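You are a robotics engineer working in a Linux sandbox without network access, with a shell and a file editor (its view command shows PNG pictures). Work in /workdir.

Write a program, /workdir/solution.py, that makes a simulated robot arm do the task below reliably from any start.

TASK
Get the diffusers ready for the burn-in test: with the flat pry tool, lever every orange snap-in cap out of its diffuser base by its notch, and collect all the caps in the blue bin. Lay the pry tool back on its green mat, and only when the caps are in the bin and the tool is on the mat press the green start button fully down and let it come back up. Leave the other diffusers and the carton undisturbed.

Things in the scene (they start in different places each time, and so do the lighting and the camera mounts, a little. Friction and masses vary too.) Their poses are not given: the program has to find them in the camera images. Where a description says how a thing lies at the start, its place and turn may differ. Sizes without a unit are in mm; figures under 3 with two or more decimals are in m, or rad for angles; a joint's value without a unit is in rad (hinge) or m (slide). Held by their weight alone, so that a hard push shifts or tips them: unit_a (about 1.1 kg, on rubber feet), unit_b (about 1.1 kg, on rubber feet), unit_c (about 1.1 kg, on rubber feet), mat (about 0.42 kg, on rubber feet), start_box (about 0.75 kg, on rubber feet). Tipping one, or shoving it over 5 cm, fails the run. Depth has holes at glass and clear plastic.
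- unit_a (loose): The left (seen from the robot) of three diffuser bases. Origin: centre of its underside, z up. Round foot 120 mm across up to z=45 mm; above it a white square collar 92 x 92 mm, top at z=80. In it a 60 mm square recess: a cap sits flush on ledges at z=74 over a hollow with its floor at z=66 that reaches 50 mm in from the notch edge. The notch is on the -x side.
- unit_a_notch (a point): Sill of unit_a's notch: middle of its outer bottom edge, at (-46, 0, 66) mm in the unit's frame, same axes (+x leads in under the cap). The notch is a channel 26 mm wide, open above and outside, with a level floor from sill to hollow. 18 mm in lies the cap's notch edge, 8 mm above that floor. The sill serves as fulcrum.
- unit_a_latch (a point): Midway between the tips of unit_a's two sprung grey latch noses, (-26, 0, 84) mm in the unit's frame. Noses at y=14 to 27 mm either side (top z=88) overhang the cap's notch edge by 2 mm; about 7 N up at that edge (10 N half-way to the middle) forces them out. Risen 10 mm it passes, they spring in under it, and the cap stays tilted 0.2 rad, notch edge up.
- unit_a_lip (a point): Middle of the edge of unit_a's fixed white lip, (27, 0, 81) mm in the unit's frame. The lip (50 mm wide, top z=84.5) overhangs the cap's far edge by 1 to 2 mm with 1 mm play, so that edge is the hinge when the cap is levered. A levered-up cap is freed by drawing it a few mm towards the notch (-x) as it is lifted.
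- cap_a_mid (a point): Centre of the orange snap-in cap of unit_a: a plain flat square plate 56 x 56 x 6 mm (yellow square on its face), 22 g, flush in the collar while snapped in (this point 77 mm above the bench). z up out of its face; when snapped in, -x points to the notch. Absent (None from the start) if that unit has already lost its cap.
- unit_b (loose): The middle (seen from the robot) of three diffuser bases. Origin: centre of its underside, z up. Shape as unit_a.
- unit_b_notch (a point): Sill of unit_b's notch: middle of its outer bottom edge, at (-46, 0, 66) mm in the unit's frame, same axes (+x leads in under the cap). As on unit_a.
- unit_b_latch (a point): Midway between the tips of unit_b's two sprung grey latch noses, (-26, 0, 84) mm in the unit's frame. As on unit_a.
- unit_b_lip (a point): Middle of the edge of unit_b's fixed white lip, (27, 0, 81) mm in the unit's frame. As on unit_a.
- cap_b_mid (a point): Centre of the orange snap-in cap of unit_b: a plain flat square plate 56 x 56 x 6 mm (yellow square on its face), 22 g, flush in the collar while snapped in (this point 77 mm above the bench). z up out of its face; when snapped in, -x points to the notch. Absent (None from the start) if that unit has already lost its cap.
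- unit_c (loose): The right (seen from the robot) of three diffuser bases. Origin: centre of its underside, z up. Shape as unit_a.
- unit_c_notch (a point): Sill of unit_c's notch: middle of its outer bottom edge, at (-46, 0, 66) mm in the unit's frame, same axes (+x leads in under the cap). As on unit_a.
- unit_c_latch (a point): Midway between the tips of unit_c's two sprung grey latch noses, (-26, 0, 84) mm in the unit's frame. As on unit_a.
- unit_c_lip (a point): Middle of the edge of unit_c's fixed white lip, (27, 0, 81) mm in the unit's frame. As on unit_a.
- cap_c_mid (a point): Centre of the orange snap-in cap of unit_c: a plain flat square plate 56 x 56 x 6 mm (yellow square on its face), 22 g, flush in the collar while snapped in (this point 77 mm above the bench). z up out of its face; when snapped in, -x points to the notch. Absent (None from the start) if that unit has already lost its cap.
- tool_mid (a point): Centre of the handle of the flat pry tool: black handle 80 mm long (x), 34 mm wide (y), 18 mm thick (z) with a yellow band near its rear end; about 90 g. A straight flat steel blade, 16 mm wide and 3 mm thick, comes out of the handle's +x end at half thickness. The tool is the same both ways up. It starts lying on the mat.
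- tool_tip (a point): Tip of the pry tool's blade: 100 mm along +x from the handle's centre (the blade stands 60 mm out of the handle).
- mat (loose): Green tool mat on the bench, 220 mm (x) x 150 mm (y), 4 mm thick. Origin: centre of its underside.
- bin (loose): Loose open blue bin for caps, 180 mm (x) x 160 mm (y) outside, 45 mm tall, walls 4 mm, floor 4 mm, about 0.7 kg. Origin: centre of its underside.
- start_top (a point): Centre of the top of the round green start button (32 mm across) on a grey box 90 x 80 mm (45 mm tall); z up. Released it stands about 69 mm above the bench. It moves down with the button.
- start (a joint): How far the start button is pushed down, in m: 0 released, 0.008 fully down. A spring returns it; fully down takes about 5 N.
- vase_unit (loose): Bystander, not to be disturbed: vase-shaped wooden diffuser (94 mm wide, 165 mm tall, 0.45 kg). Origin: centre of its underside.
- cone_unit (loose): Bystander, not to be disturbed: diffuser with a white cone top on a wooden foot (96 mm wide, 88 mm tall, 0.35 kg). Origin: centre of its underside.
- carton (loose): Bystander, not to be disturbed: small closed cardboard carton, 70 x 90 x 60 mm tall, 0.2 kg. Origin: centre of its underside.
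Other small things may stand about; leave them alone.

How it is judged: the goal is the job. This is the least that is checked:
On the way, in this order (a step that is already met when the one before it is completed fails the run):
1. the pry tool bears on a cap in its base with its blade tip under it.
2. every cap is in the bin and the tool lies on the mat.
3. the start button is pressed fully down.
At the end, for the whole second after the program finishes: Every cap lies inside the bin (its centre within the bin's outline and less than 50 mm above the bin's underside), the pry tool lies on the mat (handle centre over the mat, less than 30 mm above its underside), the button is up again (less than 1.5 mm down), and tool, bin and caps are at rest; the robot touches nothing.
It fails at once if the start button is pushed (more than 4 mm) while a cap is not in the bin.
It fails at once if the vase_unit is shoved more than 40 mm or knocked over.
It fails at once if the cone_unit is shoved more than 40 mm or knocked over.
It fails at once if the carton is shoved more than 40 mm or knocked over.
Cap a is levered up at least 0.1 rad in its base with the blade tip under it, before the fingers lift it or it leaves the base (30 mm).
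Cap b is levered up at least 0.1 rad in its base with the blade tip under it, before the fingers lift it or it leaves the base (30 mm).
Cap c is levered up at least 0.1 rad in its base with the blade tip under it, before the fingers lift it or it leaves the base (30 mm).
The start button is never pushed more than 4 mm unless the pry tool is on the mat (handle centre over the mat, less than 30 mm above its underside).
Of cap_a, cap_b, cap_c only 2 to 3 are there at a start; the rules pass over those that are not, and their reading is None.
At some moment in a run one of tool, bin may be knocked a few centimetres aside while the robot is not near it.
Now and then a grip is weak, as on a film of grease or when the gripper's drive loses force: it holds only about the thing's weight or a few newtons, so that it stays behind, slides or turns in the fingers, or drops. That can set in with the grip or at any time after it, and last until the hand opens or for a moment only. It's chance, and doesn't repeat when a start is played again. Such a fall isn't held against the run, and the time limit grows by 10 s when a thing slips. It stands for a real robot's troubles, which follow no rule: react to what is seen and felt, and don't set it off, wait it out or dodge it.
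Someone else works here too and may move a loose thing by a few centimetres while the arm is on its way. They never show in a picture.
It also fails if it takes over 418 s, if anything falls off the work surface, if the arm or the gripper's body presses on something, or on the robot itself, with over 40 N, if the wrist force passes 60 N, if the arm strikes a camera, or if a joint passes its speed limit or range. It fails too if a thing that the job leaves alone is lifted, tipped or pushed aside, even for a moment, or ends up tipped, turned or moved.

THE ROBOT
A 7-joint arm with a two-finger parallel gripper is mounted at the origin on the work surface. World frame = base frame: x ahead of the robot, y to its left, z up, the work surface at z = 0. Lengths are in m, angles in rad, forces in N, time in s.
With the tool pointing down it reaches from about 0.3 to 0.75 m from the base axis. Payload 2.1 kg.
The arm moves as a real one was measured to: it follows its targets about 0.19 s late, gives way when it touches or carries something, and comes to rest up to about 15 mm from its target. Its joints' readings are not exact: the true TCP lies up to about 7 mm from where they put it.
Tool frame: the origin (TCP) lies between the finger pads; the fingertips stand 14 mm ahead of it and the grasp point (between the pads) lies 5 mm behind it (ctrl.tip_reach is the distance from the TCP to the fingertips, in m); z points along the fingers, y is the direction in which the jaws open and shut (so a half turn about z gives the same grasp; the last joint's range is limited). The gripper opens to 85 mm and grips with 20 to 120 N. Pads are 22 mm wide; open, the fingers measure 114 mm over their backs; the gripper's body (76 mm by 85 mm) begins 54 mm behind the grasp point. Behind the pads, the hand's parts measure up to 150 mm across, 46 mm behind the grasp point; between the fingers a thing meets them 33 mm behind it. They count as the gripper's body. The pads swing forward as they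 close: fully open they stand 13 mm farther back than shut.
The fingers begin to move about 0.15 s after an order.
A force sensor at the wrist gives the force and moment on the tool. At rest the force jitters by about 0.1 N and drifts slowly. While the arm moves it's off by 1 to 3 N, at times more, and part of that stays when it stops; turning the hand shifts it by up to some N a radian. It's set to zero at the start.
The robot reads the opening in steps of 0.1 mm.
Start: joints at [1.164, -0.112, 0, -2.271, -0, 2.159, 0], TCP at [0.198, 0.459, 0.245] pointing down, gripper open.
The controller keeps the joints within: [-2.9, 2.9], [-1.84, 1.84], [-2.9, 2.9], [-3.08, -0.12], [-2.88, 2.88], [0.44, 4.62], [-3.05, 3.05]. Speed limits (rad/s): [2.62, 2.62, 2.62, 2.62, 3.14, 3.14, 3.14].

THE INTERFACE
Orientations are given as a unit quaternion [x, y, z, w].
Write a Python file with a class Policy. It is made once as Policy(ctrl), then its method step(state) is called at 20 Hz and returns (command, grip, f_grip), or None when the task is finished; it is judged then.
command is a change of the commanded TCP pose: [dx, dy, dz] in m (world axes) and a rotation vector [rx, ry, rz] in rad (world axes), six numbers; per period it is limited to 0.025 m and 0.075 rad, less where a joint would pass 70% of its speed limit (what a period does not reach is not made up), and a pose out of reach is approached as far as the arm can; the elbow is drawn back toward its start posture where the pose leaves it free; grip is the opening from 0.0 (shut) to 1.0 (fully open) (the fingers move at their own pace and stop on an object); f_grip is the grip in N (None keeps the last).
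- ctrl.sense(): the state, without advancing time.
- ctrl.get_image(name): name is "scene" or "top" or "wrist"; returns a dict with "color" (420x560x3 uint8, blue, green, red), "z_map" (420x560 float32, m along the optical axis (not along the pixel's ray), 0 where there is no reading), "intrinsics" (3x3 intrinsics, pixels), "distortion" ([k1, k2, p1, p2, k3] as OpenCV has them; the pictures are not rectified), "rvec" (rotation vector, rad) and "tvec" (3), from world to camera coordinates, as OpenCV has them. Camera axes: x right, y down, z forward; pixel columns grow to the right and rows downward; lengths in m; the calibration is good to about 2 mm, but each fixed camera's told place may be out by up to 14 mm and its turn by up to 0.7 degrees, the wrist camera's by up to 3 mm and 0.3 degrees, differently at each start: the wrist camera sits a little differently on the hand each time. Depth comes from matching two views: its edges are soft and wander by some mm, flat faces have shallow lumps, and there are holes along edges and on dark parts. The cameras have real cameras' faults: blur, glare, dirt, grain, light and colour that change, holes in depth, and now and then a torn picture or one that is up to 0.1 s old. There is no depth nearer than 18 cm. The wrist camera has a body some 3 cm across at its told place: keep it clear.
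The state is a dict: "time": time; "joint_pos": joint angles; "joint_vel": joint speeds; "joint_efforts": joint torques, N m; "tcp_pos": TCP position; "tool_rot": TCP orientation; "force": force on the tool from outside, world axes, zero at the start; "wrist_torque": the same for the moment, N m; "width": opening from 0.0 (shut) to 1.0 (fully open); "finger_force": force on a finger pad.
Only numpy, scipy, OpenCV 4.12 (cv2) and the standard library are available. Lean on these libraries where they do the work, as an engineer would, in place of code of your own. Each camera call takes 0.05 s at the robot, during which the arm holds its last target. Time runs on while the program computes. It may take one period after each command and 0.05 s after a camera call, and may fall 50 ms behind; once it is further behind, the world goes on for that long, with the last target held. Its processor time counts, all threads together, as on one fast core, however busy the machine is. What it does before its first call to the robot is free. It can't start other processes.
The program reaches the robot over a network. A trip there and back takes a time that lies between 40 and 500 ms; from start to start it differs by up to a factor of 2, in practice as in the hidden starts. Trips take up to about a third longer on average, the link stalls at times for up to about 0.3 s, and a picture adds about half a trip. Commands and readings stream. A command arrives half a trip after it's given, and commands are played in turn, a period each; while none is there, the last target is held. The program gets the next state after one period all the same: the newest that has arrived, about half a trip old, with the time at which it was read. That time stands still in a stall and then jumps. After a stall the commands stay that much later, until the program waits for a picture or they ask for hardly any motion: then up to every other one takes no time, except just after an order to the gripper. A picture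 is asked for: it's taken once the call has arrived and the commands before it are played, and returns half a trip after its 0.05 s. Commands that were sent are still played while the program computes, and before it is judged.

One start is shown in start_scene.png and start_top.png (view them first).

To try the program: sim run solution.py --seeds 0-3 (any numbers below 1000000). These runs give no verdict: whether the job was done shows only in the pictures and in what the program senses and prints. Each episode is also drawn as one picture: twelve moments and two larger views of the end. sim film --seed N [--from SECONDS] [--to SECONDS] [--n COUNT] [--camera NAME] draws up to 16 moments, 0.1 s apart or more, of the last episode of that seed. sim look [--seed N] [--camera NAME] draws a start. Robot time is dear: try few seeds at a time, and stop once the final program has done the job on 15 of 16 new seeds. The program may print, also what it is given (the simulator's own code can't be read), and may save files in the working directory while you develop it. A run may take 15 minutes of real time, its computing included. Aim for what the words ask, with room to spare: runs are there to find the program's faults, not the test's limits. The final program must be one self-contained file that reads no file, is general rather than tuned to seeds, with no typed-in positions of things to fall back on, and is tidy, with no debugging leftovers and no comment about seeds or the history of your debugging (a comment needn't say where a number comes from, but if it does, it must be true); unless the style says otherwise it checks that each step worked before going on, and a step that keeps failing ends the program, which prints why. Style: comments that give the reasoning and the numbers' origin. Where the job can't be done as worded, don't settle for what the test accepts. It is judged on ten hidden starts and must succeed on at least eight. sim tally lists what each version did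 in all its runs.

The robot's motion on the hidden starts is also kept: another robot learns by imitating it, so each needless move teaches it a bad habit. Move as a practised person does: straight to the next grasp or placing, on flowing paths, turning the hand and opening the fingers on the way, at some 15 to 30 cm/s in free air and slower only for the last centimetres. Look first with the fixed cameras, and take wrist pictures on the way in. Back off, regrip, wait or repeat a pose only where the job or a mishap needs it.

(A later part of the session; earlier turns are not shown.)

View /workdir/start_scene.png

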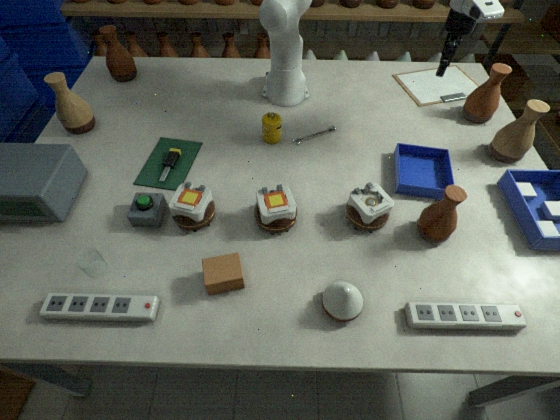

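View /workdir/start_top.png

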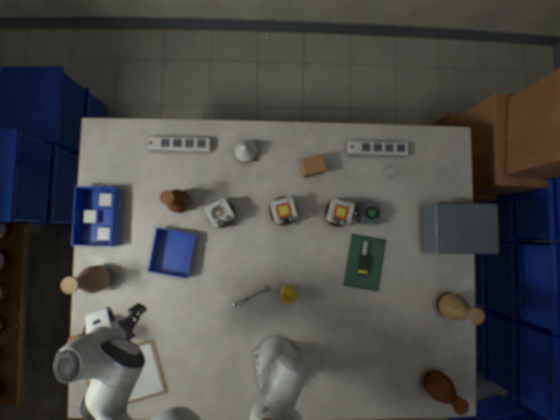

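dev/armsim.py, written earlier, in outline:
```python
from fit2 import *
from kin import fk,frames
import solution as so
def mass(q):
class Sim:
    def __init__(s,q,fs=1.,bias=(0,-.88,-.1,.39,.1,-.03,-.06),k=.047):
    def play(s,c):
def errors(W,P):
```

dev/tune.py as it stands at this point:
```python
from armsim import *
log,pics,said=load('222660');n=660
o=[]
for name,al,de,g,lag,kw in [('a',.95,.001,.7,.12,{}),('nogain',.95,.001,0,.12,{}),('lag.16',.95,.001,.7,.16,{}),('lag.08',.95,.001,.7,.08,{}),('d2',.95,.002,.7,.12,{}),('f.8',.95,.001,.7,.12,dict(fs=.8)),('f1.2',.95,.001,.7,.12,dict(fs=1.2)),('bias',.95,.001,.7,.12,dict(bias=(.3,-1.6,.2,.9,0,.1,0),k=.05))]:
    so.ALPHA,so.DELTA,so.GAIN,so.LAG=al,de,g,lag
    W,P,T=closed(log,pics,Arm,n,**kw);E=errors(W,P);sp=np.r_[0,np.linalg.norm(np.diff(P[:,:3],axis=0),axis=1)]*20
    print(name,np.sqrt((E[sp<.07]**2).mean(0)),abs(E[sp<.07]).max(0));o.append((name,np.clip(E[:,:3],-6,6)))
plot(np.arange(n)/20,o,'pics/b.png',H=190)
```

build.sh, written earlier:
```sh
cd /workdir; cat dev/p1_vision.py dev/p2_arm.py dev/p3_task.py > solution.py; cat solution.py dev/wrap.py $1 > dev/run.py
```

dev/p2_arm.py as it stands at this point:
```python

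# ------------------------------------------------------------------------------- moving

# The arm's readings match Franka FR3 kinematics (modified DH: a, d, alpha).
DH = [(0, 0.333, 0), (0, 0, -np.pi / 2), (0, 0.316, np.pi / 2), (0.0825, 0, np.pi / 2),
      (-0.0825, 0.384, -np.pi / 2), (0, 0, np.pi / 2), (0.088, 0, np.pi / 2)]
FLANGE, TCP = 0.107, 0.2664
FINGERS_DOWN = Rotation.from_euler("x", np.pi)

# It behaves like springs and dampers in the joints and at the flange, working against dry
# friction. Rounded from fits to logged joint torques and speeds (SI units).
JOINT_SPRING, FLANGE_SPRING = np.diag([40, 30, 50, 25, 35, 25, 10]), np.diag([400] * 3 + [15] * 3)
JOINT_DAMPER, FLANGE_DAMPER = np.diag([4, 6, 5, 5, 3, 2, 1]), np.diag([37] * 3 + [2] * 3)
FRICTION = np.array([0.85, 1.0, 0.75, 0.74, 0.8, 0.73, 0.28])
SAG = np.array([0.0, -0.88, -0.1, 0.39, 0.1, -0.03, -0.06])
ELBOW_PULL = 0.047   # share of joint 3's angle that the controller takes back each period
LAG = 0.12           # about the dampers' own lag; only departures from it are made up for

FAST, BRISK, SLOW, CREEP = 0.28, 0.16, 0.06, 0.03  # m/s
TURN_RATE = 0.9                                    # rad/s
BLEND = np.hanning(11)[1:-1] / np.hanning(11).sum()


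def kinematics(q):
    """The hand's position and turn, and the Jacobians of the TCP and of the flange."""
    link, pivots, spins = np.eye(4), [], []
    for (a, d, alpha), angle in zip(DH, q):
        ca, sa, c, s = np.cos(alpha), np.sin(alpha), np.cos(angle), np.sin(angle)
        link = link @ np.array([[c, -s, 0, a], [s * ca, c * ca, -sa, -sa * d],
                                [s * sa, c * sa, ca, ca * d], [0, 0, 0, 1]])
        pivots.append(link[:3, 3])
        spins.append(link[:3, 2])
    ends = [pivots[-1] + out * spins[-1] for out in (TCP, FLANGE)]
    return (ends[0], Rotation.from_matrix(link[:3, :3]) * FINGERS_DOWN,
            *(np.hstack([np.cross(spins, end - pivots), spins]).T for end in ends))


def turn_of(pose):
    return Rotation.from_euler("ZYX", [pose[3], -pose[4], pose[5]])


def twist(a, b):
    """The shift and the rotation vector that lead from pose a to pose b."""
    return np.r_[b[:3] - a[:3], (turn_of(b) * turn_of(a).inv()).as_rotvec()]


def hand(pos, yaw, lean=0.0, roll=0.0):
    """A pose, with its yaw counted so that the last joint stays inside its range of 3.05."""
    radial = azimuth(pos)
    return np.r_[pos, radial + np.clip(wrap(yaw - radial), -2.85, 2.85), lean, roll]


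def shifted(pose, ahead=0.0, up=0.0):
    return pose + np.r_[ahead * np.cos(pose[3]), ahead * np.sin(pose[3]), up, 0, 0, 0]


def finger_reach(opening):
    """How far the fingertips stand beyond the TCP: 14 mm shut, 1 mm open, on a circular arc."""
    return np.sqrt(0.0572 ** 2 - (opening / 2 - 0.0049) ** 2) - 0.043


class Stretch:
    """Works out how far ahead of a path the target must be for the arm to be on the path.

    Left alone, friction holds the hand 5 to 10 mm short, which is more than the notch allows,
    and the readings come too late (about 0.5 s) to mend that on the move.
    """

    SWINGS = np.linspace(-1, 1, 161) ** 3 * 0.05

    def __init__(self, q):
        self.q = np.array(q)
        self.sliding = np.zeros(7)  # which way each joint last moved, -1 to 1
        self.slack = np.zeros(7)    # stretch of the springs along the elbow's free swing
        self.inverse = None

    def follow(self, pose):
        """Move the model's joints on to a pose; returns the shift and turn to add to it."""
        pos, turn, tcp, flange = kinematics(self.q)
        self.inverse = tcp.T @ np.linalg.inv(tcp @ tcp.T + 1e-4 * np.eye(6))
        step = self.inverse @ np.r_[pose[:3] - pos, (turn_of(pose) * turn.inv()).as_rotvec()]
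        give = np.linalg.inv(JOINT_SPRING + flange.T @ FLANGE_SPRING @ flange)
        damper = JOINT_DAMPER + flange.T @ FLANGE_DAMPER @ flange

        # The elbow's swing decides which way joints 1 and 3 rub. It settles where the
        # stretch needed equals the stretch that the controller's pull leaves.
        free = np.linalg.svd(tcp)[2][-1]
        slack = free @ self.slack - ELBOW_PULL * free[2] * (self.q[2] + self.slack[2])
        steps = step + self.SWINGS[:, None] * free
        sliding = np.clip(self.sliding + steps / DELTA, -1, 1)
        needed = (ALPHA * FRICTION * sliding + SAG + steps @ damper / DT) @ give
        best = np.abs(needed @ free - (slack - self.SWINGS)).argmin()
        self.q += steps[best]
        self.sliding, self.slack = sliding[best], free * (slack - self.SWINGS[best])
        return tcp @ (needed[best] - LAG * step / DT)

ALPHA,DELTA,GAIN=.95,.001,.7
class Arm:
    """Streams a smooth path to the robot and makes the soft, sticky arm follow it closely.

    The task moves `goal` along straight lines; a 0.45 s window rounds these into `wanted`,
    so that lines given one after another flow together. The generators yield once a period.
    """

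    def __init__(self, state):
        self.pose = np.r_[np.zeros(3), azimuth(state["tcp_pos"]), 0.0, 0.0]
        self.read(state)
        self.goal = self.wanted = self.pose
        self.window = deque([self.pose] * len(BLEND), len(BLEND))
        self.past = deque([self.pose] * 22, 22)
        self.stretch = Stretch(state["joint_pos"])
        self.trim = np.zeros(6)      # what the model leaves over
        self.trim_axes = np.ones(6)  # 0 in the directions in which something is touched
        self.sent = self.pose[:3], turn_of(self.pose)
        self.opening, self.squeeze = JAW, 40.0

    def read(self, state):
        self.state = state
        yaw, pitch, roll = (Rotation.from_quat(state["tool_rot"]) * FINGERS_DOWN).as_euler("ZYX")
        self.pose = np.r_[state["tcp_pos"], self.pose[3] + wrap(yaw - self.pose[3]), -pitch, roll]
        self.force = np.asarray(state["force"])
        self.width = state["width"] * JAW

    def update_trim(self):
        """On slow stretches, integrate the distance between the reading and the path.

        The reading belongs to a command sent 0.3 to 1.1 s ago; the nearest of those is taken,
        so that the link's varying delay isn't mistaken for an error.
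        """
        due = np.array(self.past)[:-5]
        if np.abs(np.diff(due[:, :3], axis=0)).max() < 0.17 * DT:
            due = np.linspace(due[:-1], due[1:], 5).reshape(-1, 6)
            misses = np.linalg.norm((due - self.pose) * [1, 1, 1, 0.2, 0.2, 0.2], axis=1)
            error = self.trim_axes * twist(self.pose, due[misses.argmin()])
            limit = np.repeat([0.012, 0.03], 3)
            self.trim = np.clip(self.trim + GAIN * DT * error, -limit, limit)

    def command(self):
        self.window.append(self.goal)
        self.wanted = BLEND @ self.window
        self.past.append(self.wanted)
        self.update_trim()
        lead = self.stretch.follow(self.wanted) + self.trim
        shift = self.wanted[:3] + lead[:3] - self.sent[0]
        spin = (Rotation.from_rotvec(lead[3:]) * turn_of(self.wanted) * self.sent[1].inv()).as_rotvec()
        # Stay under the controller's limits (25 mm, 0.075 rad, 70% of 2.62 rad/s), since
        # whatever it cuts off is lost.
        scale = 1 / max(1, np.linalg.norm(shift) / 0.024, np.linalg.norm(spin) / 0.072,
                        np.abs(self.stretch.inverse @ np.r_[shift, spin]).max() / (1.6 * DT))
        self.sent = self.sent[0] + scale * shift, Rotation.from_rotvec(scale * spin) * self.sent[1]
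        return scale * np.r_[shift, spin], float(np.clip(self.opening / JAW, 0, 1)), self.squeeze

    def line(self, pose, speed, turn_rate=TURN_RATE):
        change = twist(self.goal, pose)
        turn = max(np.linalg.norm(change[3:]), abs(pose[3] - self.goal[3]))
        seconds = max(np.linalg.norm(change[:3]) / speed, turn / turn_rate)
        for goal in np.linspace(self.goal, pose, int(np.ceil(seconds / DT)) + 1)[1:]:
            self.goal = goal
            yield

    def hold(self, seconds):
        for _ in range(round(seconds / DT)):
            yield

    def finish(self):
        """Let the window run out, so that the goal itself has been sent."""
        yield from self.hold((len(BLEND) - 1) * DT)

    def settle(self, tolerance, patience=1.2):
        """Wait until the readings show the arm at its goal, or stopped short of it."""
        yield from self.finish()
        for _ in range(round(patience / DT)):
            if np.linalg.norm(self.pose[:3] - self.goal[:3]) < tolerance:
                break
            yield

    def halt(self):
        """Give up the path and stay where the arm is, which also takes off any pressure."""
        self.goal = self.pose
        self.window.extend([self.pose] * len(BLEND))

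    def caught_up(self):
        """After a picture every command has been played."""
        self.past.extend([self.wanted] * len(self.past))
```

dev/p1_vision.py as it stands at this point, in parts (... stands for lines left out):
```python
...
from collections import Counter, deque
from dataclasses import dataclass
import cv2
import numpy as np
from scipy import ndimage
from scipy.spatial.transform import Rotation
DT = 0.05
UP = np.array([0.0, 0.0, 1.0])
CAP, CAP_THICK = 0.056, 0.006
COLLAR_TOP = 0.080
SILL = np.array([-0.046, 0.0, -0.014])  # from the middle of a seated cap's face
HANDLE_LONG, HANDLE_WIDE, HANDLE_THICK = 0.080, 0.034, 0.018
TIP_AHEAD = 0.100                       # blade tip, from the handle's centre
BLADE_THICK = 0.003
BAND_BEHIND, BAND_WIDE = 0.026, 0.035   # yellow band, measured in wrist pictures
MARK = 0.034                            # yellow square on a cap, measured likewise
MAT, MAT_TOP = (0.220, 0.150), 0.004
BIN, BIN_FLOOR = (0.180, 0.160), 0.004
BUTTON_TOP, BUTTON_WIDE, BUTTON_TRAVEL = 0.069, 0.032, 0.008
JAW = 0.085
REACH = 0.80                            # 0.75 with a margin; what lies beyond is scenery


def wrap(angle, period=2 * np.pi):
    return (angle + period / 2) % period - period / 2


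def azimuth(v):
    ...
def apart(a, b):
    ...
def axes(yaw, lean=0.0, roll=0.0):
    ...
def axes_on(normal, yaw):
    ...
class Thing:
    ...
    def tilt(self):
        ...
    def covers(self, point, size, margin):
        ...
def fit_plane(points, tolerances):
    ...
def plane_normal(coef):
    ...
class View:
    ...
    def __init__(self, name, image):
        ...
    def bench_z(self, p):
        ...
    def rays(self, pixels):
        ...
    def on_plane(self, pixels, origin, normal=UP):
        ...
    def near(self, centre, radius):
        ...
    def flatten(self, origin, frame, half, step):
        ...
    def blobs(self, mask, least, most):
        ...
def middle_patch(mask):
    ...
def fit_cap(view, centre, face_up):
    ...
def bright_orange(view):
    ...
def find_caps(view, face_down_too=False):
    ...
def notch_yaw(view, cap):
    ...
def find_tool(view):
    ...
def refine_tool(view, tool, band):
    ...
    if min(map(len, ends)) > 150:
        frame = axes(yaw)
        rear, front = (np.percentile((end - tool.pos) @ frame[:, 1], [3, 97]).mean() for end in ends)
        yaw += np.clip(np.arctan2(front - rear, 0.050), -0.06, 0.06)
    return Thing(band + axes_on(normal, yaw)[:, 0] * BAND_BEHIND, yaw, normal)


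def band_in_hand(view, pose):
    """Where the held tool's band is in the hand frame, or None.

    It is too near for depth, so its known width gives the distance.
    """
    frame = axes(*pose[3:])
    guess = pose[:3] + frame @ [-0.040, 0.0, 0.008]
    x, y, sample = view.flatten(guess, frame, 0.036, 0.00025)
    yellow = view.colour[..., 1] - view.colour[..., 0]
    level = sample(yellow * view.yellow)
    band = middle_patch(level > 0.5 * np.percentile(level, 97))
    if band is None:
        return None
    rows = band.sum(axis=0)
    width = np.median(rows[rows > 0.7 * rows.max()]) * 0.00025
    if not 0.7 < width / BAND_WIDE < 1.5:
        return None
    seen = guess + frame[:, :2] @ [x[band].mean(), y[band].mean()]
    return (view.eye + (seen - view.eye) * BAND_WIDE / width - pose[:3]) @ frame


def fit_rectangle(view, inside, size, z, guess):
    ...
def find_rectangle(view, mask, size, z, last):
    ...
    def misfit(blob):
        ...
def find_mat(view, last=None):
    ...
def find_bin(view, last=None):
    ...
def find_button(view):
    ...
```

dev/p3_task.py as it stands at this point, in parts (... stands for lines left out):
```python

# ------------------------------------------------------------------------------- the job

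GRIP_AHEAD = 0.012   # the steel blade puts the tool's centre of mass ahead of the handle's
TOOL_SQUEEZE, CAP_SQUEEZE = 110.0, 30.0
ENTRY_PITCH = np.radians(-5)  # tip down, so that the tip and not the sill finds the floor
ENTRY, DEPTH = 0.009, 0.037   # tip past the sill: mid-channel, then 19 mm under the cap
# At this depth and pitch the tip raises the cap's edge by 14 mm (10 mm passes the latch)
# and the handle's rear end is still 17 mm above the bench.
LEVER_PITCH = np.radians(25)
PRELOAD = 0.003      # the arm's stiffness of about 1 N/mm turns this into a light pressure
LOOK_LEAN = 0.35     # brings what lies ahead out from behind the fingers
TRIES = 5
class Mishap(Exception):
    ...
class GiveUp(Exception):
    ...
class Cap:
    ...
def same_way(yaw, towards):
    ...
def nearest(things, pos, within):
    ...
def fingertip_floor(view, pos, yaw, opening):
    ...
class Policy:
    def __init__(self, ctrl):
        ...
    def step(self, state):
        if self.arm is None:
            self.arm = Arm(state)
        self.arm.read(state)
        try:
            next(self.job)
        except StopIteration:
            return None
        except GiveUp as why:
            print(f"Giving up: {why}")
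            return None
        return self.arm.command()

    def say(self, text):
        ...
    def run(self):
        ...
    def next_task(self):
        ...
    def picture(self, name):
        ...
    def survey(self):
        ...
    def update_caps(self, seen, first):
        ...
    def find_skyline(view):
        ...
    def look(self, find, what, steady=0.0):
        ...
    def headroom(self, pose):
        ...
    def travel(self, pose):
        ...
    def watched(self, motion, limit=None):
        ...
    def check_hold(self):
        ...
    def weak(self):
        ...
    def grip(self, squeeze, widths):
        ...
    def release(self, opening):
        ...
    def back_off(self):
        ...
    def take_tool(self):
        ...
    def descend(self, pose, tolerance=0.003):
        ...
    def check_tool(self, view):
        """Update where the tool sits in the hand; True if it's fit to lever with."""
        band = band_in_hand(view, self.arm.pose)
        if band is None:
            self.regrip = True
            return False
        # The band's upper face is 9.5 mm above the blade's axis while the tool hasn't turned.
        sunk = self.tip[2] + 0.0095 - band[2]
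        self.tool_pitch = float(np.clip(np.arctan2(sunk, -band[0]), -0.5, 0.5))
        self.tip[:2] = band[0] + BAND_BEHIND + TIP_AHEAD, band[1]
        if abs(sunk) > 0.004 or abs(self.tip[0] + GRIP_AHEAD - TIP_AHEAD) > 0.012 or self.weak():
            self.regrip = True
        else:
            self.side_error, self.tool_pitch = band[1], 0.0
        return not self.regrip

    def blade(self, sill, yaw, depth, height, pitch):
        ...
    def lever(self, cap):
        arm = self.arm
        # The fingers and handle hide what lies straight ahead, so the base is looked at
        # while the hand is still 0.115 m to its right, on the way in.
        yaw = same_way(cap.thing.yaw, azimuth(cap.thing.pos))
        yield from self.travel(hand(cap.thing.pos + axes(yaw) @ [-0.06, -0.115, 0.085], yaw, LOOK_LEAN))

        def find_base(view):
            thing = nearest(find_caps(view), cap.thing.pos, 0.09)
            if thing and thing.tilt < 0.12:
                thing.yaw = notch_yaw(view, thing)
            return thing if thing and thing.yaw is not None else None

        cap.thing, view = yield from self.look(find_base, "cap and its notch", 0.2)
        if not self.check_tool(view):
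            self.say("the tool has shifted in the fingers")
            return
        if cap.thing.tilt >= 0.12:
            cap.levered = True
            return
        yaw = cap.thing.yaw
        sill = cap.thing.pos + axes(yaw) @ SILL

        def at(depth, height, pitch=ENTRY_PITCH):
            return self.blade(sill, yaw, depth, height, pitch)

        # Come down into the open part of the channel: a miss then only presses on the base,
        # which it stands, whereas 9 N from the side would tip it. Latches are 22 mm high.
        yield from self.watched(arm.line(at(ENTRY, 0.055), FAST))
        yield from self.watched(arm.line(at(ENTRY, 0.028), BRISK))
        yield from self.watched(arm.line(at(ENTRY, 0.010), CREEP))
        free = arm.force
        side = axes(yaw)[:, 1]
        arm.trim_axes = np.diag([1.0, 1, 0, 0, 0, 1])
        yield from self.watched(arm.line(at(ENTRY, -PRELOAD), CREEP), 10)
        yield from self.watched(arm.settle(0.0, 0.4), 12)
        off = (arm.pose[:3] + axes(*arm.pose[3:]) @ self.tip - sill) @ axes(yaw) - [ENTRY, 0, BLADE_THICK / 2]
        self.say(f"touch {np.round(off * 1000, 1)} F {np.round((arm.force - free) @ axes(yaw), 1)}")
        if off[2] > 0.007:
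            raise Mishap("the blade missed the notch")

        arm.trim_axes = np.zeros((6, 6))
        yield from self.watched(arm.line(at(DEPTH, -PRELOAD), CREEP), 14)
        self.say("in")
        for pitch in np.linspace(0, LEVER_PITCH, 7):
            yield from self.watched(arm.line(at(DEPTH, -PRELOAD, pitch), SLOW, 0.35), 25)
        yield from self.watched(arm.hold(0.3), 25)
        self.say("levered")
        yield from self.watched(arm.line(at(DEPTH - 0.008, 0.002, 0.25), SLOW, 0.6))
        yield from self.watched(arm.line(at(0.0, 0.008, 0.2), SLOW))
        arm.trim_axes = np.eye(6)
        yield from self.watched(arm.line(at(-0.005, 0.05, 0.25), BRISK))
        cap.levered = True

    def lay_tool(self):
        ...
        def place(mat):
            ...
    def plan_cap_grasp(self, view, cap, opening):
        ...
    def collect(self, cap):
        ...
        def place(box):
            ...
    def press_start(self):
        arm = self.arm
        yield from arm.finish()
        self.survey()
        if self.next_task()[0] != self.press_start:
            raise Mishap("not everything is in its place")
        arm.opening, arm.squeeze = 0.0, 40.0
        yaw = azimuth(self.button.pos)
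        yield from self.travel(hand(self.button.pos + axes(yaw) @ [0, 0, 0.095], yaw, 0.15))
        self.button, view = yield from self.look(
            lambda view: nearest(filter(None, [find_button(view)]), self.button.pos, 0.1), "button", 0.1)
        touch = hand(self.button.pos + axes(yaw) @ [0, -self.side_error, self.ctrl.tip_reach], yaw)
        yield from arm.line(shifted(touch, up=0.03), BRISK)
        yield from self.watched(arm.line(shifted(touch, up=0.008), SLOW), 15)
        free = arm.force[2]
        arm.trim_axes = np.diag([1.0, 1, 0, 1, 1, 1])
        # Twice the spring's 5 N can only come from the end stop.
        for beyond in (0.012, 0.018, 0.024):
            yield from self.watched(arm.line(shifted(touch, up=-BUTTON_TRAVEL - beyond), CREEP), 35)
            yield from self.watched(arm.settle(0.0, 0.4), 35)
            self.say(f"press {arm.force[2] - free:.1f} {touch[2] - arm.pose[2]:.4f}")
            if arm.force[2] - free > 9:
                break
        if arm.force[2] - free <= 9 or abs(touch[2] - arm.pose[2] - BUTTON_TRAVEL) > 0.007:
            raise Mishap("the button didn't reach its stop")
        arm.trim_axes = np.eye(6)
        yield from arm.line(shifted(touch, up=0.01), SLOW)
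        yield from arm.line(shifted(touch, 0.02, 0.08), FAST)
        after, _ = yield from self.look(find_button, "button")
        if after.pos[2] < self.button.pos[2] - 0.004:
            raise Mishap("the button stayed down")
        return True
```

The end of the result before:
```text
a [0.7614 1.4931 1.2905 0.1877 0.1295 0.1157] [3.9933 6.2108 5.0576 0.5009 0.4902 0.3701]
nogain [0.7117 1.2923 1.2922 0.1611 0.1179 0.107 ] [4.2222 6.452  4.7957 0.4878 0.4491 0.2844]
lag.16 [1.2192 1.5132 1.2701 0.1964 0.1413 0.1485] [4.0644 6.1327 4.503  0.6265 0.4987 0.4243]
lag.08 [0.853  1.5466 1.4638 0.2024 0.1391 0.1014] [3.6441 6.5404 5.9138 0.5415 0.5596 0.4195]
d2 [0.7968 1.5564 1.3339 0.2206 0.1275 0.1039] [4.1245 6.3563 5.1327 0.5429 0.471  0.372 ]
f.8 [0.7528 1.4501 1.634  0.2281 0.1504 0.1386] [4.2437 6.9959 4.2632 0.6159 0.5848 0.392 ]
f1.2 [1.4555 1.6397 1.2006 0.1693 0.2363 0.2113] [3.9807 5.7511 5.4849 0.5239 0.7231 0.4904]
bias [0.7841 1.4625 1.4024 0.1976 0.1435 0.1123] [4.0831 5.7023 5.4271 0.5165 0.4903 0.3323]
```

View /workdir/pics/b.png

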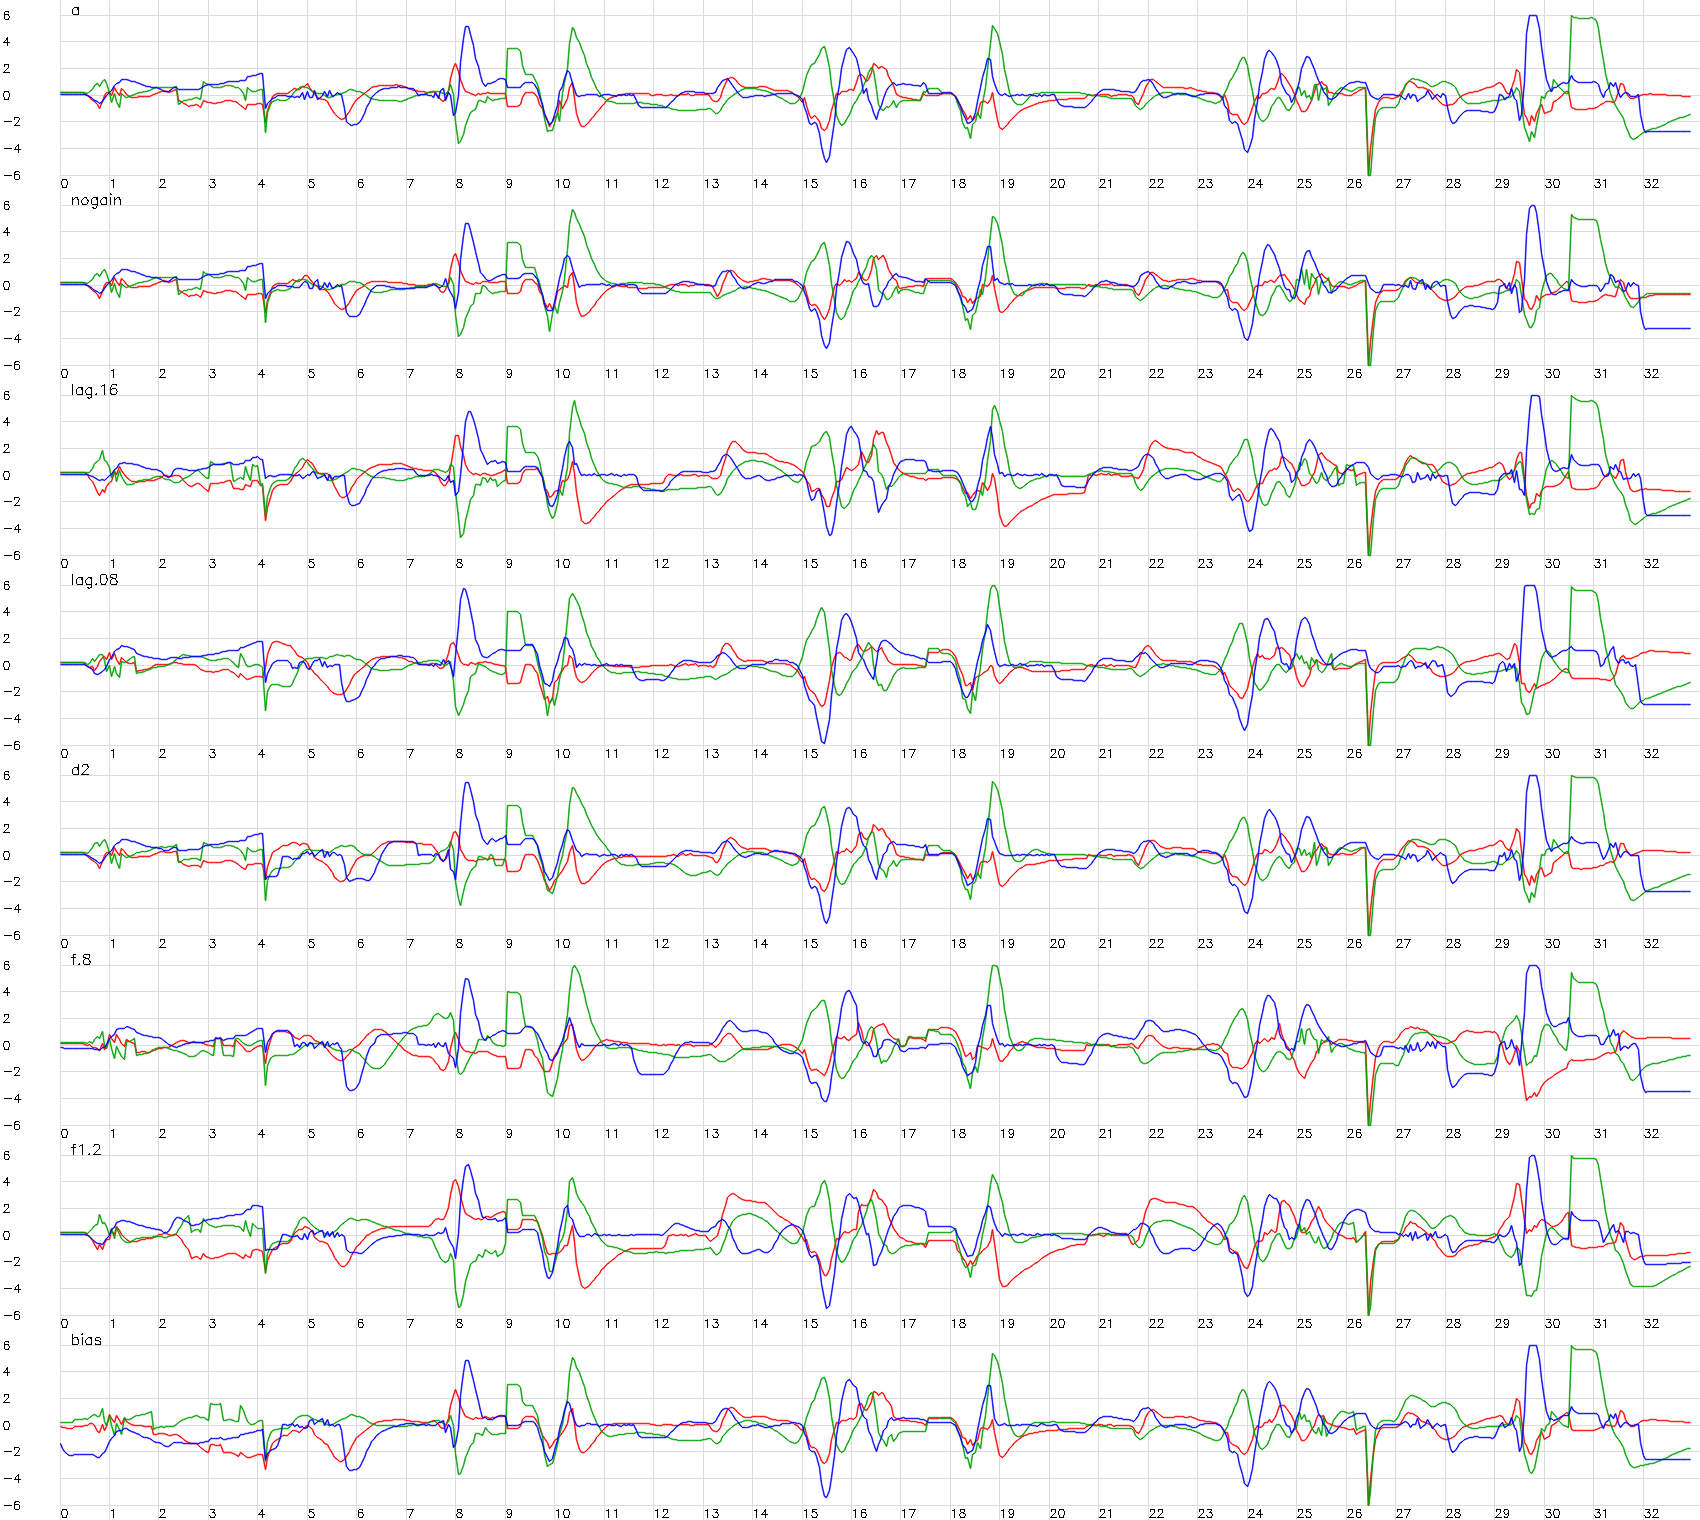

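```bash
cd /workdir; python3 - <<'E'
s=open('dev/p2_arm.py').read()
s=s.replace("        return tcp @ (needed[best] - LAG * step / DT)\n","""        # Inertia would carry the hand a few mm past the end of a fast move.
        accel, self.step = (step - self.step) / DT ** 2, step
        inertia = MASS * flange[:3].T @ flange[:3] + np.diag(IJ)
        second_order = give @ (inertia - LAG * damper) + LAG ** 2 / 2 * np.eye(7)
        return tcp @ (needed[best] - LAG * step / DT + second_order @ accel)
""").replace("        self.inverse = None\n","        self.step = np.zeros(7)\n        self.inverse = None\n").replace("ALPHA,DELTA,GAIN=","MASS,IJ=4,np.array([.5,.5,.3,.3,.1,.1,.1])\nALPHA,DELTA,GAIN=")
open('dev/p2_arm.py','w').write(s)
E
sh dev/build.sh; cat > dev/tune.py <<'E'
from armsim import *
log,pics,said=load('222660');n=660
o=[]
for m,ij,lag,g in [(3,1,.12,.4),(4,1,.12,.4),(5,1,.12,.4),(4,0,.12,.4),(5,0,.12,.4),(4,1,.08,.4),(4,1,.16,.4)]:
    so.MASS,so.IJ,so.LAG,so.GAIN=m,np.array([.4,.4,.2,.2,0,0,0])*ij+.1,lag,g;name=str((m,ij,lag))
    W,P,T=closed(log,pics,Arm,n);E=errors(W,P);sp=np.r_[0,np.linalg.norm(np.diff(P[:,:3],axis=0),axis=1)]*20
    print(name,np.sqrt((E[sp<.07]**2).mean(0)),abs(E[sp<.07]).max(0));o.append((name,np.clip(E[:,:3],-6,6)))
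E
python3 dev/tune.py
```

```text
(3, 1, 0.12) [0.5711 0.8844 0.9504 0.1207 0.1057 0.1167] [2.7675 5.1615 3.9658 0.3374 0.4171 0.6595]
(4, 1, 0.12) [0.5928 0.7592 0.9077 0.1109 0.1041 0.1183] [2.1857 4.2297 4.1602 0.344  0.3776 0.6632]
(5, 1, 0.12) [0.6484 0.6894 0.8901 0.1077 0.1037 0.1219] [2.8    3.3253 4.4957 0.3494 0.3673 0.6669]
(4, 0, 0.12) [0.6602 1.0387 1.1212 0.1219 0.1053 0.0829] [1.8682 5.8379 5.1598 0.3847 0.4103 0.2731]
(5, 0, 0.12) [0.6584 0.9049 1.066  0.1138 0.1031 0.0828] [2.448  4.9511 5.3931 0.3927 0.4324 0.2607]
(4, 1, 0.08) [0.4647 0.6902 0.8388 0.1089 0.0909 0.1226] [2.4366 4.0382 4.0862 0.3054 0.3944 0.7327]
(4, 1, 0.16) [1.0626 0.8933 1.0328 0.1301 0.1294 0.1437] [3.0486 3.7522 4.9116 0.4742 0.4586 0.626 ]
```

```bash
cd /workdir; python3 - <<'E'
s=open('dev/p2_arm.py').read()
s=s.replace("MASS,IJ=4,np.array([.5,.5,.3,.3,.1,.1,.1])\nALPHA,DELTA,GAIN=.95,.001,.7\n","\n")
s=s.replace("MASS * flange[:3].T @ flange[:3] + np.diag(IJ)","JOINT_INERTIA + FLANGE_MASS * flange[:3].T @ flange[:3]")
s=s.replace("ALPHA * FRICTION","0.95 * FRICTION").replace("steps / DELTA","steps / 0.001").replace("GAIN * DT","0.4 * DT")
s=s.replace("LAG = 0.12           # about the dampers' own lag; only departures from it are made up for","""LAG = 0.10           # about the dampers' own lag; only departures from it are made up for
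JOINT_INERTIA, FLANGE_MASS = np.diag([0.5, 0.5, 0.3, 0.3, 0.1, 0.1, 0.1]), 5.0  # rough estimates""")
s=s.replace("def follow(self, pose):","def follow(self, pose, weight):").replace("+ SAG + steps","+ SAG + weight * tcp[2] + steps").replace("follow(self.wanted)","follow(self.wanted, self.weight)")
s=s.replace("        self.opening, self.squeeze = JAW, 40.0","        self.opening, self.squeeze, self.weight = JAW, 40.0, 0.0")
open('dev/p2_arm.py','w').write(s)
s=open('dev/p1_vision.py').read()
s=s.replace("def band_in_hand(view, pose):","def band_in_hand(view):").replace("""    frame = axes(*pose[3:])
    guess = pose[:3] + frame""","""    frame = view.R.T @ CAMERA_AXES.T
    tcp = view.eye - frame @ CAMERA_AT
    guess = tcp + frame""").replace("width - pose[:3]) @ frame","width - tcp) @ frame")
s=s.replace("REACH = 0.80 ","""# The wrist camera's told mount in the hand frame, read off its pose with the arm at rest.
CAMERA_AT = np.array([-0.0692, 0.0164, 0.1282])
CAMERA_AXES = Rotation.from_euler("ZYX", [1.5702, -0.0002, 2.8674]).as_matrix()
REACH = 0.80 """)
open('dev/p1_vision.py','w').write(s)
s=open('dev/p3_task.py').read()
s=s.replace("band_in_hand(view, self.arm.pose)","band_in_hand(view)").replace("np.eye(6)","np.ones(6)").replace("np.zeros((6, 6))","np.zeros(6)").replace("np.diag([1.0, 1, 0","np.array([1.0, 1, 0")
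s=s.replace("        return self.arm.command()","        self.arm.weight = 0.0 if self.tip is None else TOOL_WEIGHT\n        return self.arm.command()").replace("TOOL_SQUEEZE, CAP_SQUEEZE = ","TOOL_WEIGHT = 0.9\nTOOL_SQUEEZE, CAP_SQUEEZE = ")
open('dev/p3_task.py','w').write(s)
E
sh dev/build.sh; time sim run dev/run.py --seeds 1-4
```

```text
seed 1: ran (65.18 s, 0.16 s of it while the program computed)
  peaks (forces smoothed over 0.04 s; joint_speed as a share of its limit): {'wrist_N': 10.45, 'joint_speed': 0.36}; upsets: ['bin knocked at 44.6 s']
  printed:
      8.0 s: tool gripped
     13.2 s: touch [ 1.  -0.2 -0.2] F [-0.6 -0.6  1.6]
     14.1 s: in
     16.2 s: levered
     22.3 s: touch [1.2 0.1 0.2] F [0.5 0.2 1.4]
     23.3 s: in
     25.3 s: levered
     31.1 s: tool laid on the mat
     33.7 s: cap [ 0.57785654 -0.23835067  0.0905756 ] tilt 0.17
     42.7 s: cap 1 in the bin
     46.5 s: cap [0.68117304 0.04318999 0.09108504] tilt 0.17
     54.2 s: cap 2 in the bin
     61.9 s: press 9.4 0.0085
     63.7 s: done
    /workdir/data/r_223016_8049.pkl
seed 2: ran (80.94 s, 0.17 s of it while the program computed)
  peaks (forces smoothed over 0.04 s; joint_speed as a share of its limit): {'wrist_N': 13.41, 'joint_speed': 0.43}; upsets: ['bin was moved 19 mm at 28.1 s', 'bin knocked at 53.3 s']
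  printed:
      7.2 s: tool gripped
     12.5 s: touch [ 0.2  0.4 -1.8] F [-0.4 -1.4 -0.8]
     13.4 s: in
     15.5 s: levered
     21.0 s: touch [ 0.3 -0.1 -0.8] F [-1.  -0.7 -0.9]
     22.0 s: in
     24.0 s: levered
     29.6 s: touch [ 0.5 -0.3 -1.4] F [ 0.7 -0.3  0.2]
     30.5 s: in
     32.5 s: levered
     39.2 s: tool laid on the mat
     41.9 s: cap [ 0.57806262 -0.22102847  0.09113431] tilt 0.18
     49.5 s: cap 1 in the bin
     52.7 s: cap [0.6309389  0.02870759 0.09141372] tilt 0.17
     59.8 s: cap 2 in the bin
     62.4 s: cap [0.58627636 0.26420721 0.09143566] tilt 0.18
     68.8 s: cap 3 in the bin
     76.5 s: press 9.0 0.0092
     77.6 s: press 12.4 0.0094
     79.4 s: done
    /workdir/data/r_223039_8051.pkl
seed 3: ran (60.14 s, 0.21 s of it while the program computed)
  peaks (forces smoothed over 0.04 s; joint_speed as a share of its limit): {'wrist_N': 13.64, 'joint_speed': 0.34}; upsets: ['bin was moved 25 mm at 1.6 s', 'bin knocked at 33.3 s']
  printed:
      7.3 s: tool gripped
     12.4 s: touch [ 1.2  1.9 -0.4] F [-0.2 -1.4  1.8]
     13.4 s: in
     15.4 s: levered
     21.4 s: touch [ 1.1 -1.  -0. ] F [-0.3 -0.5  2.1]
     22.3 s: in
     24.4 s: levered
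     30.5 s: tool laid on the mat
     33.0 s: cap [ 0.62103286 -0.19024579  0.09071658] tilt 0.18
     40.4 s: cap 1 in the bin
     43.5 s: cap [0.64276488 0.24432913 0.09112098] tilt 0.18
     50.2 s: cap 2 in the bin
     55.9 s: press 7.9 0.0084
     56.9 s: press 11.0 0.0085
     58.6 s: done
    /workdir/data/r_223010_8055.pkl
seed 4: ran (63.57 s, 0.25 s of it while the program computed)
  peaks (forces smoothed over 0.04 s; joint_speed as a share of its limit): {'wrist_N': 11.49, 'joint_speed': 0.37}
  printed:
      8.4 s: tool gripped
     14.3 s: touch [ 1.  -0.7 -0.2] F [-0.4 -0.8  0.9]
     15.3 s: in
     17.3 s: levered
     23.5 s: touch [ 0.9  0.6 -0.3] F [-1.8 -1.3  2.1]
     24.4 s: in
     26.5 s: levered
     32.9 s: tool laid on the mat
     36.4 s: cap [ 0.66969028 -0.04357094  0.0867948 ] tilt 0.18
     44.4 s: cap 1 in the bin
     47.7 s: cap [0.60361619 0.20300305 0.08662647] tilt 0.18
     54.0 s: cap 2 in the bin
     60.2 s: press 9.5 0.0044
     62.0 s: done
    /workdir/data/r_223014_8054.pkl
seed 1 drawn, picture: /workdir/pics/film_13_1.png
seed 2 drawn, picture: /workdir/pics/film_13_2.png
seed 3 drawn, picture: /workdir/pics/film_13_3.png
seed 4 drawn, picture: /workdir/pics/film_13_4.png
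4 run

real	1m45.583s
user	0m0.027s
sys	0m0.003s
```

View /workdir/pics/film_13_2.png

```bash
cd /workdir; python3 dev/show.py 8051 6 34; sim tally | tail -3
```

View /workdir/pics/b.png

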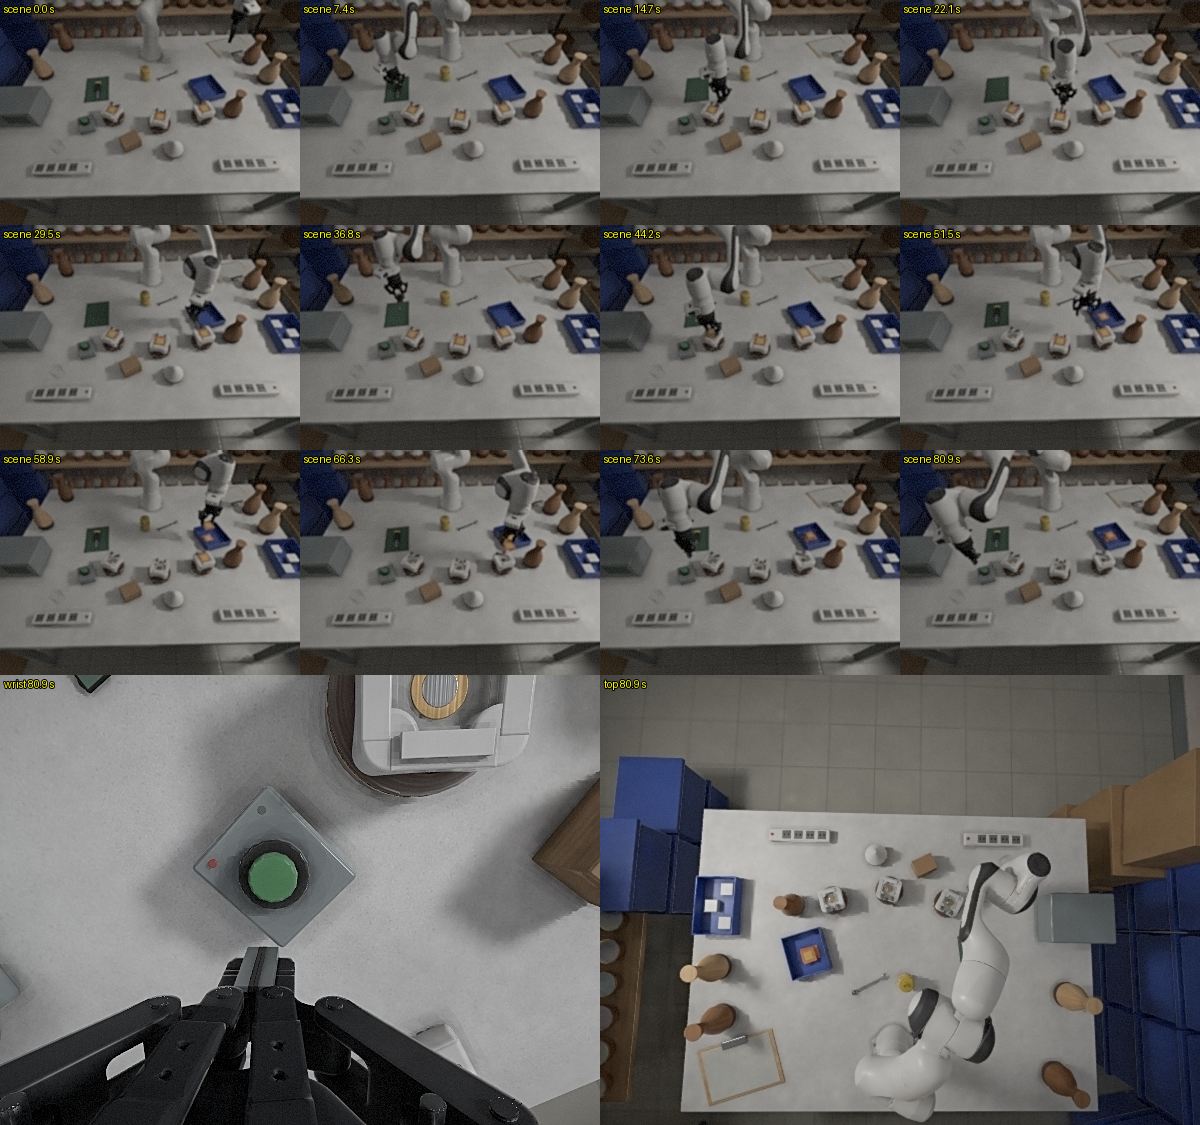

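```text
version 4, dev/run.py: 1 runs, on seeds 1; peak wrist force 11 N, highest fall 0 mm, largest shift of a thing to be left alone 0 mm
version 5, dev/run.py: 4 runs, on seeds 1-4; peak wrist force 14 N, highest fall 4 mm, largest shift of a thing to be left alone 0 mm
The program as it stands hasn't run.
```

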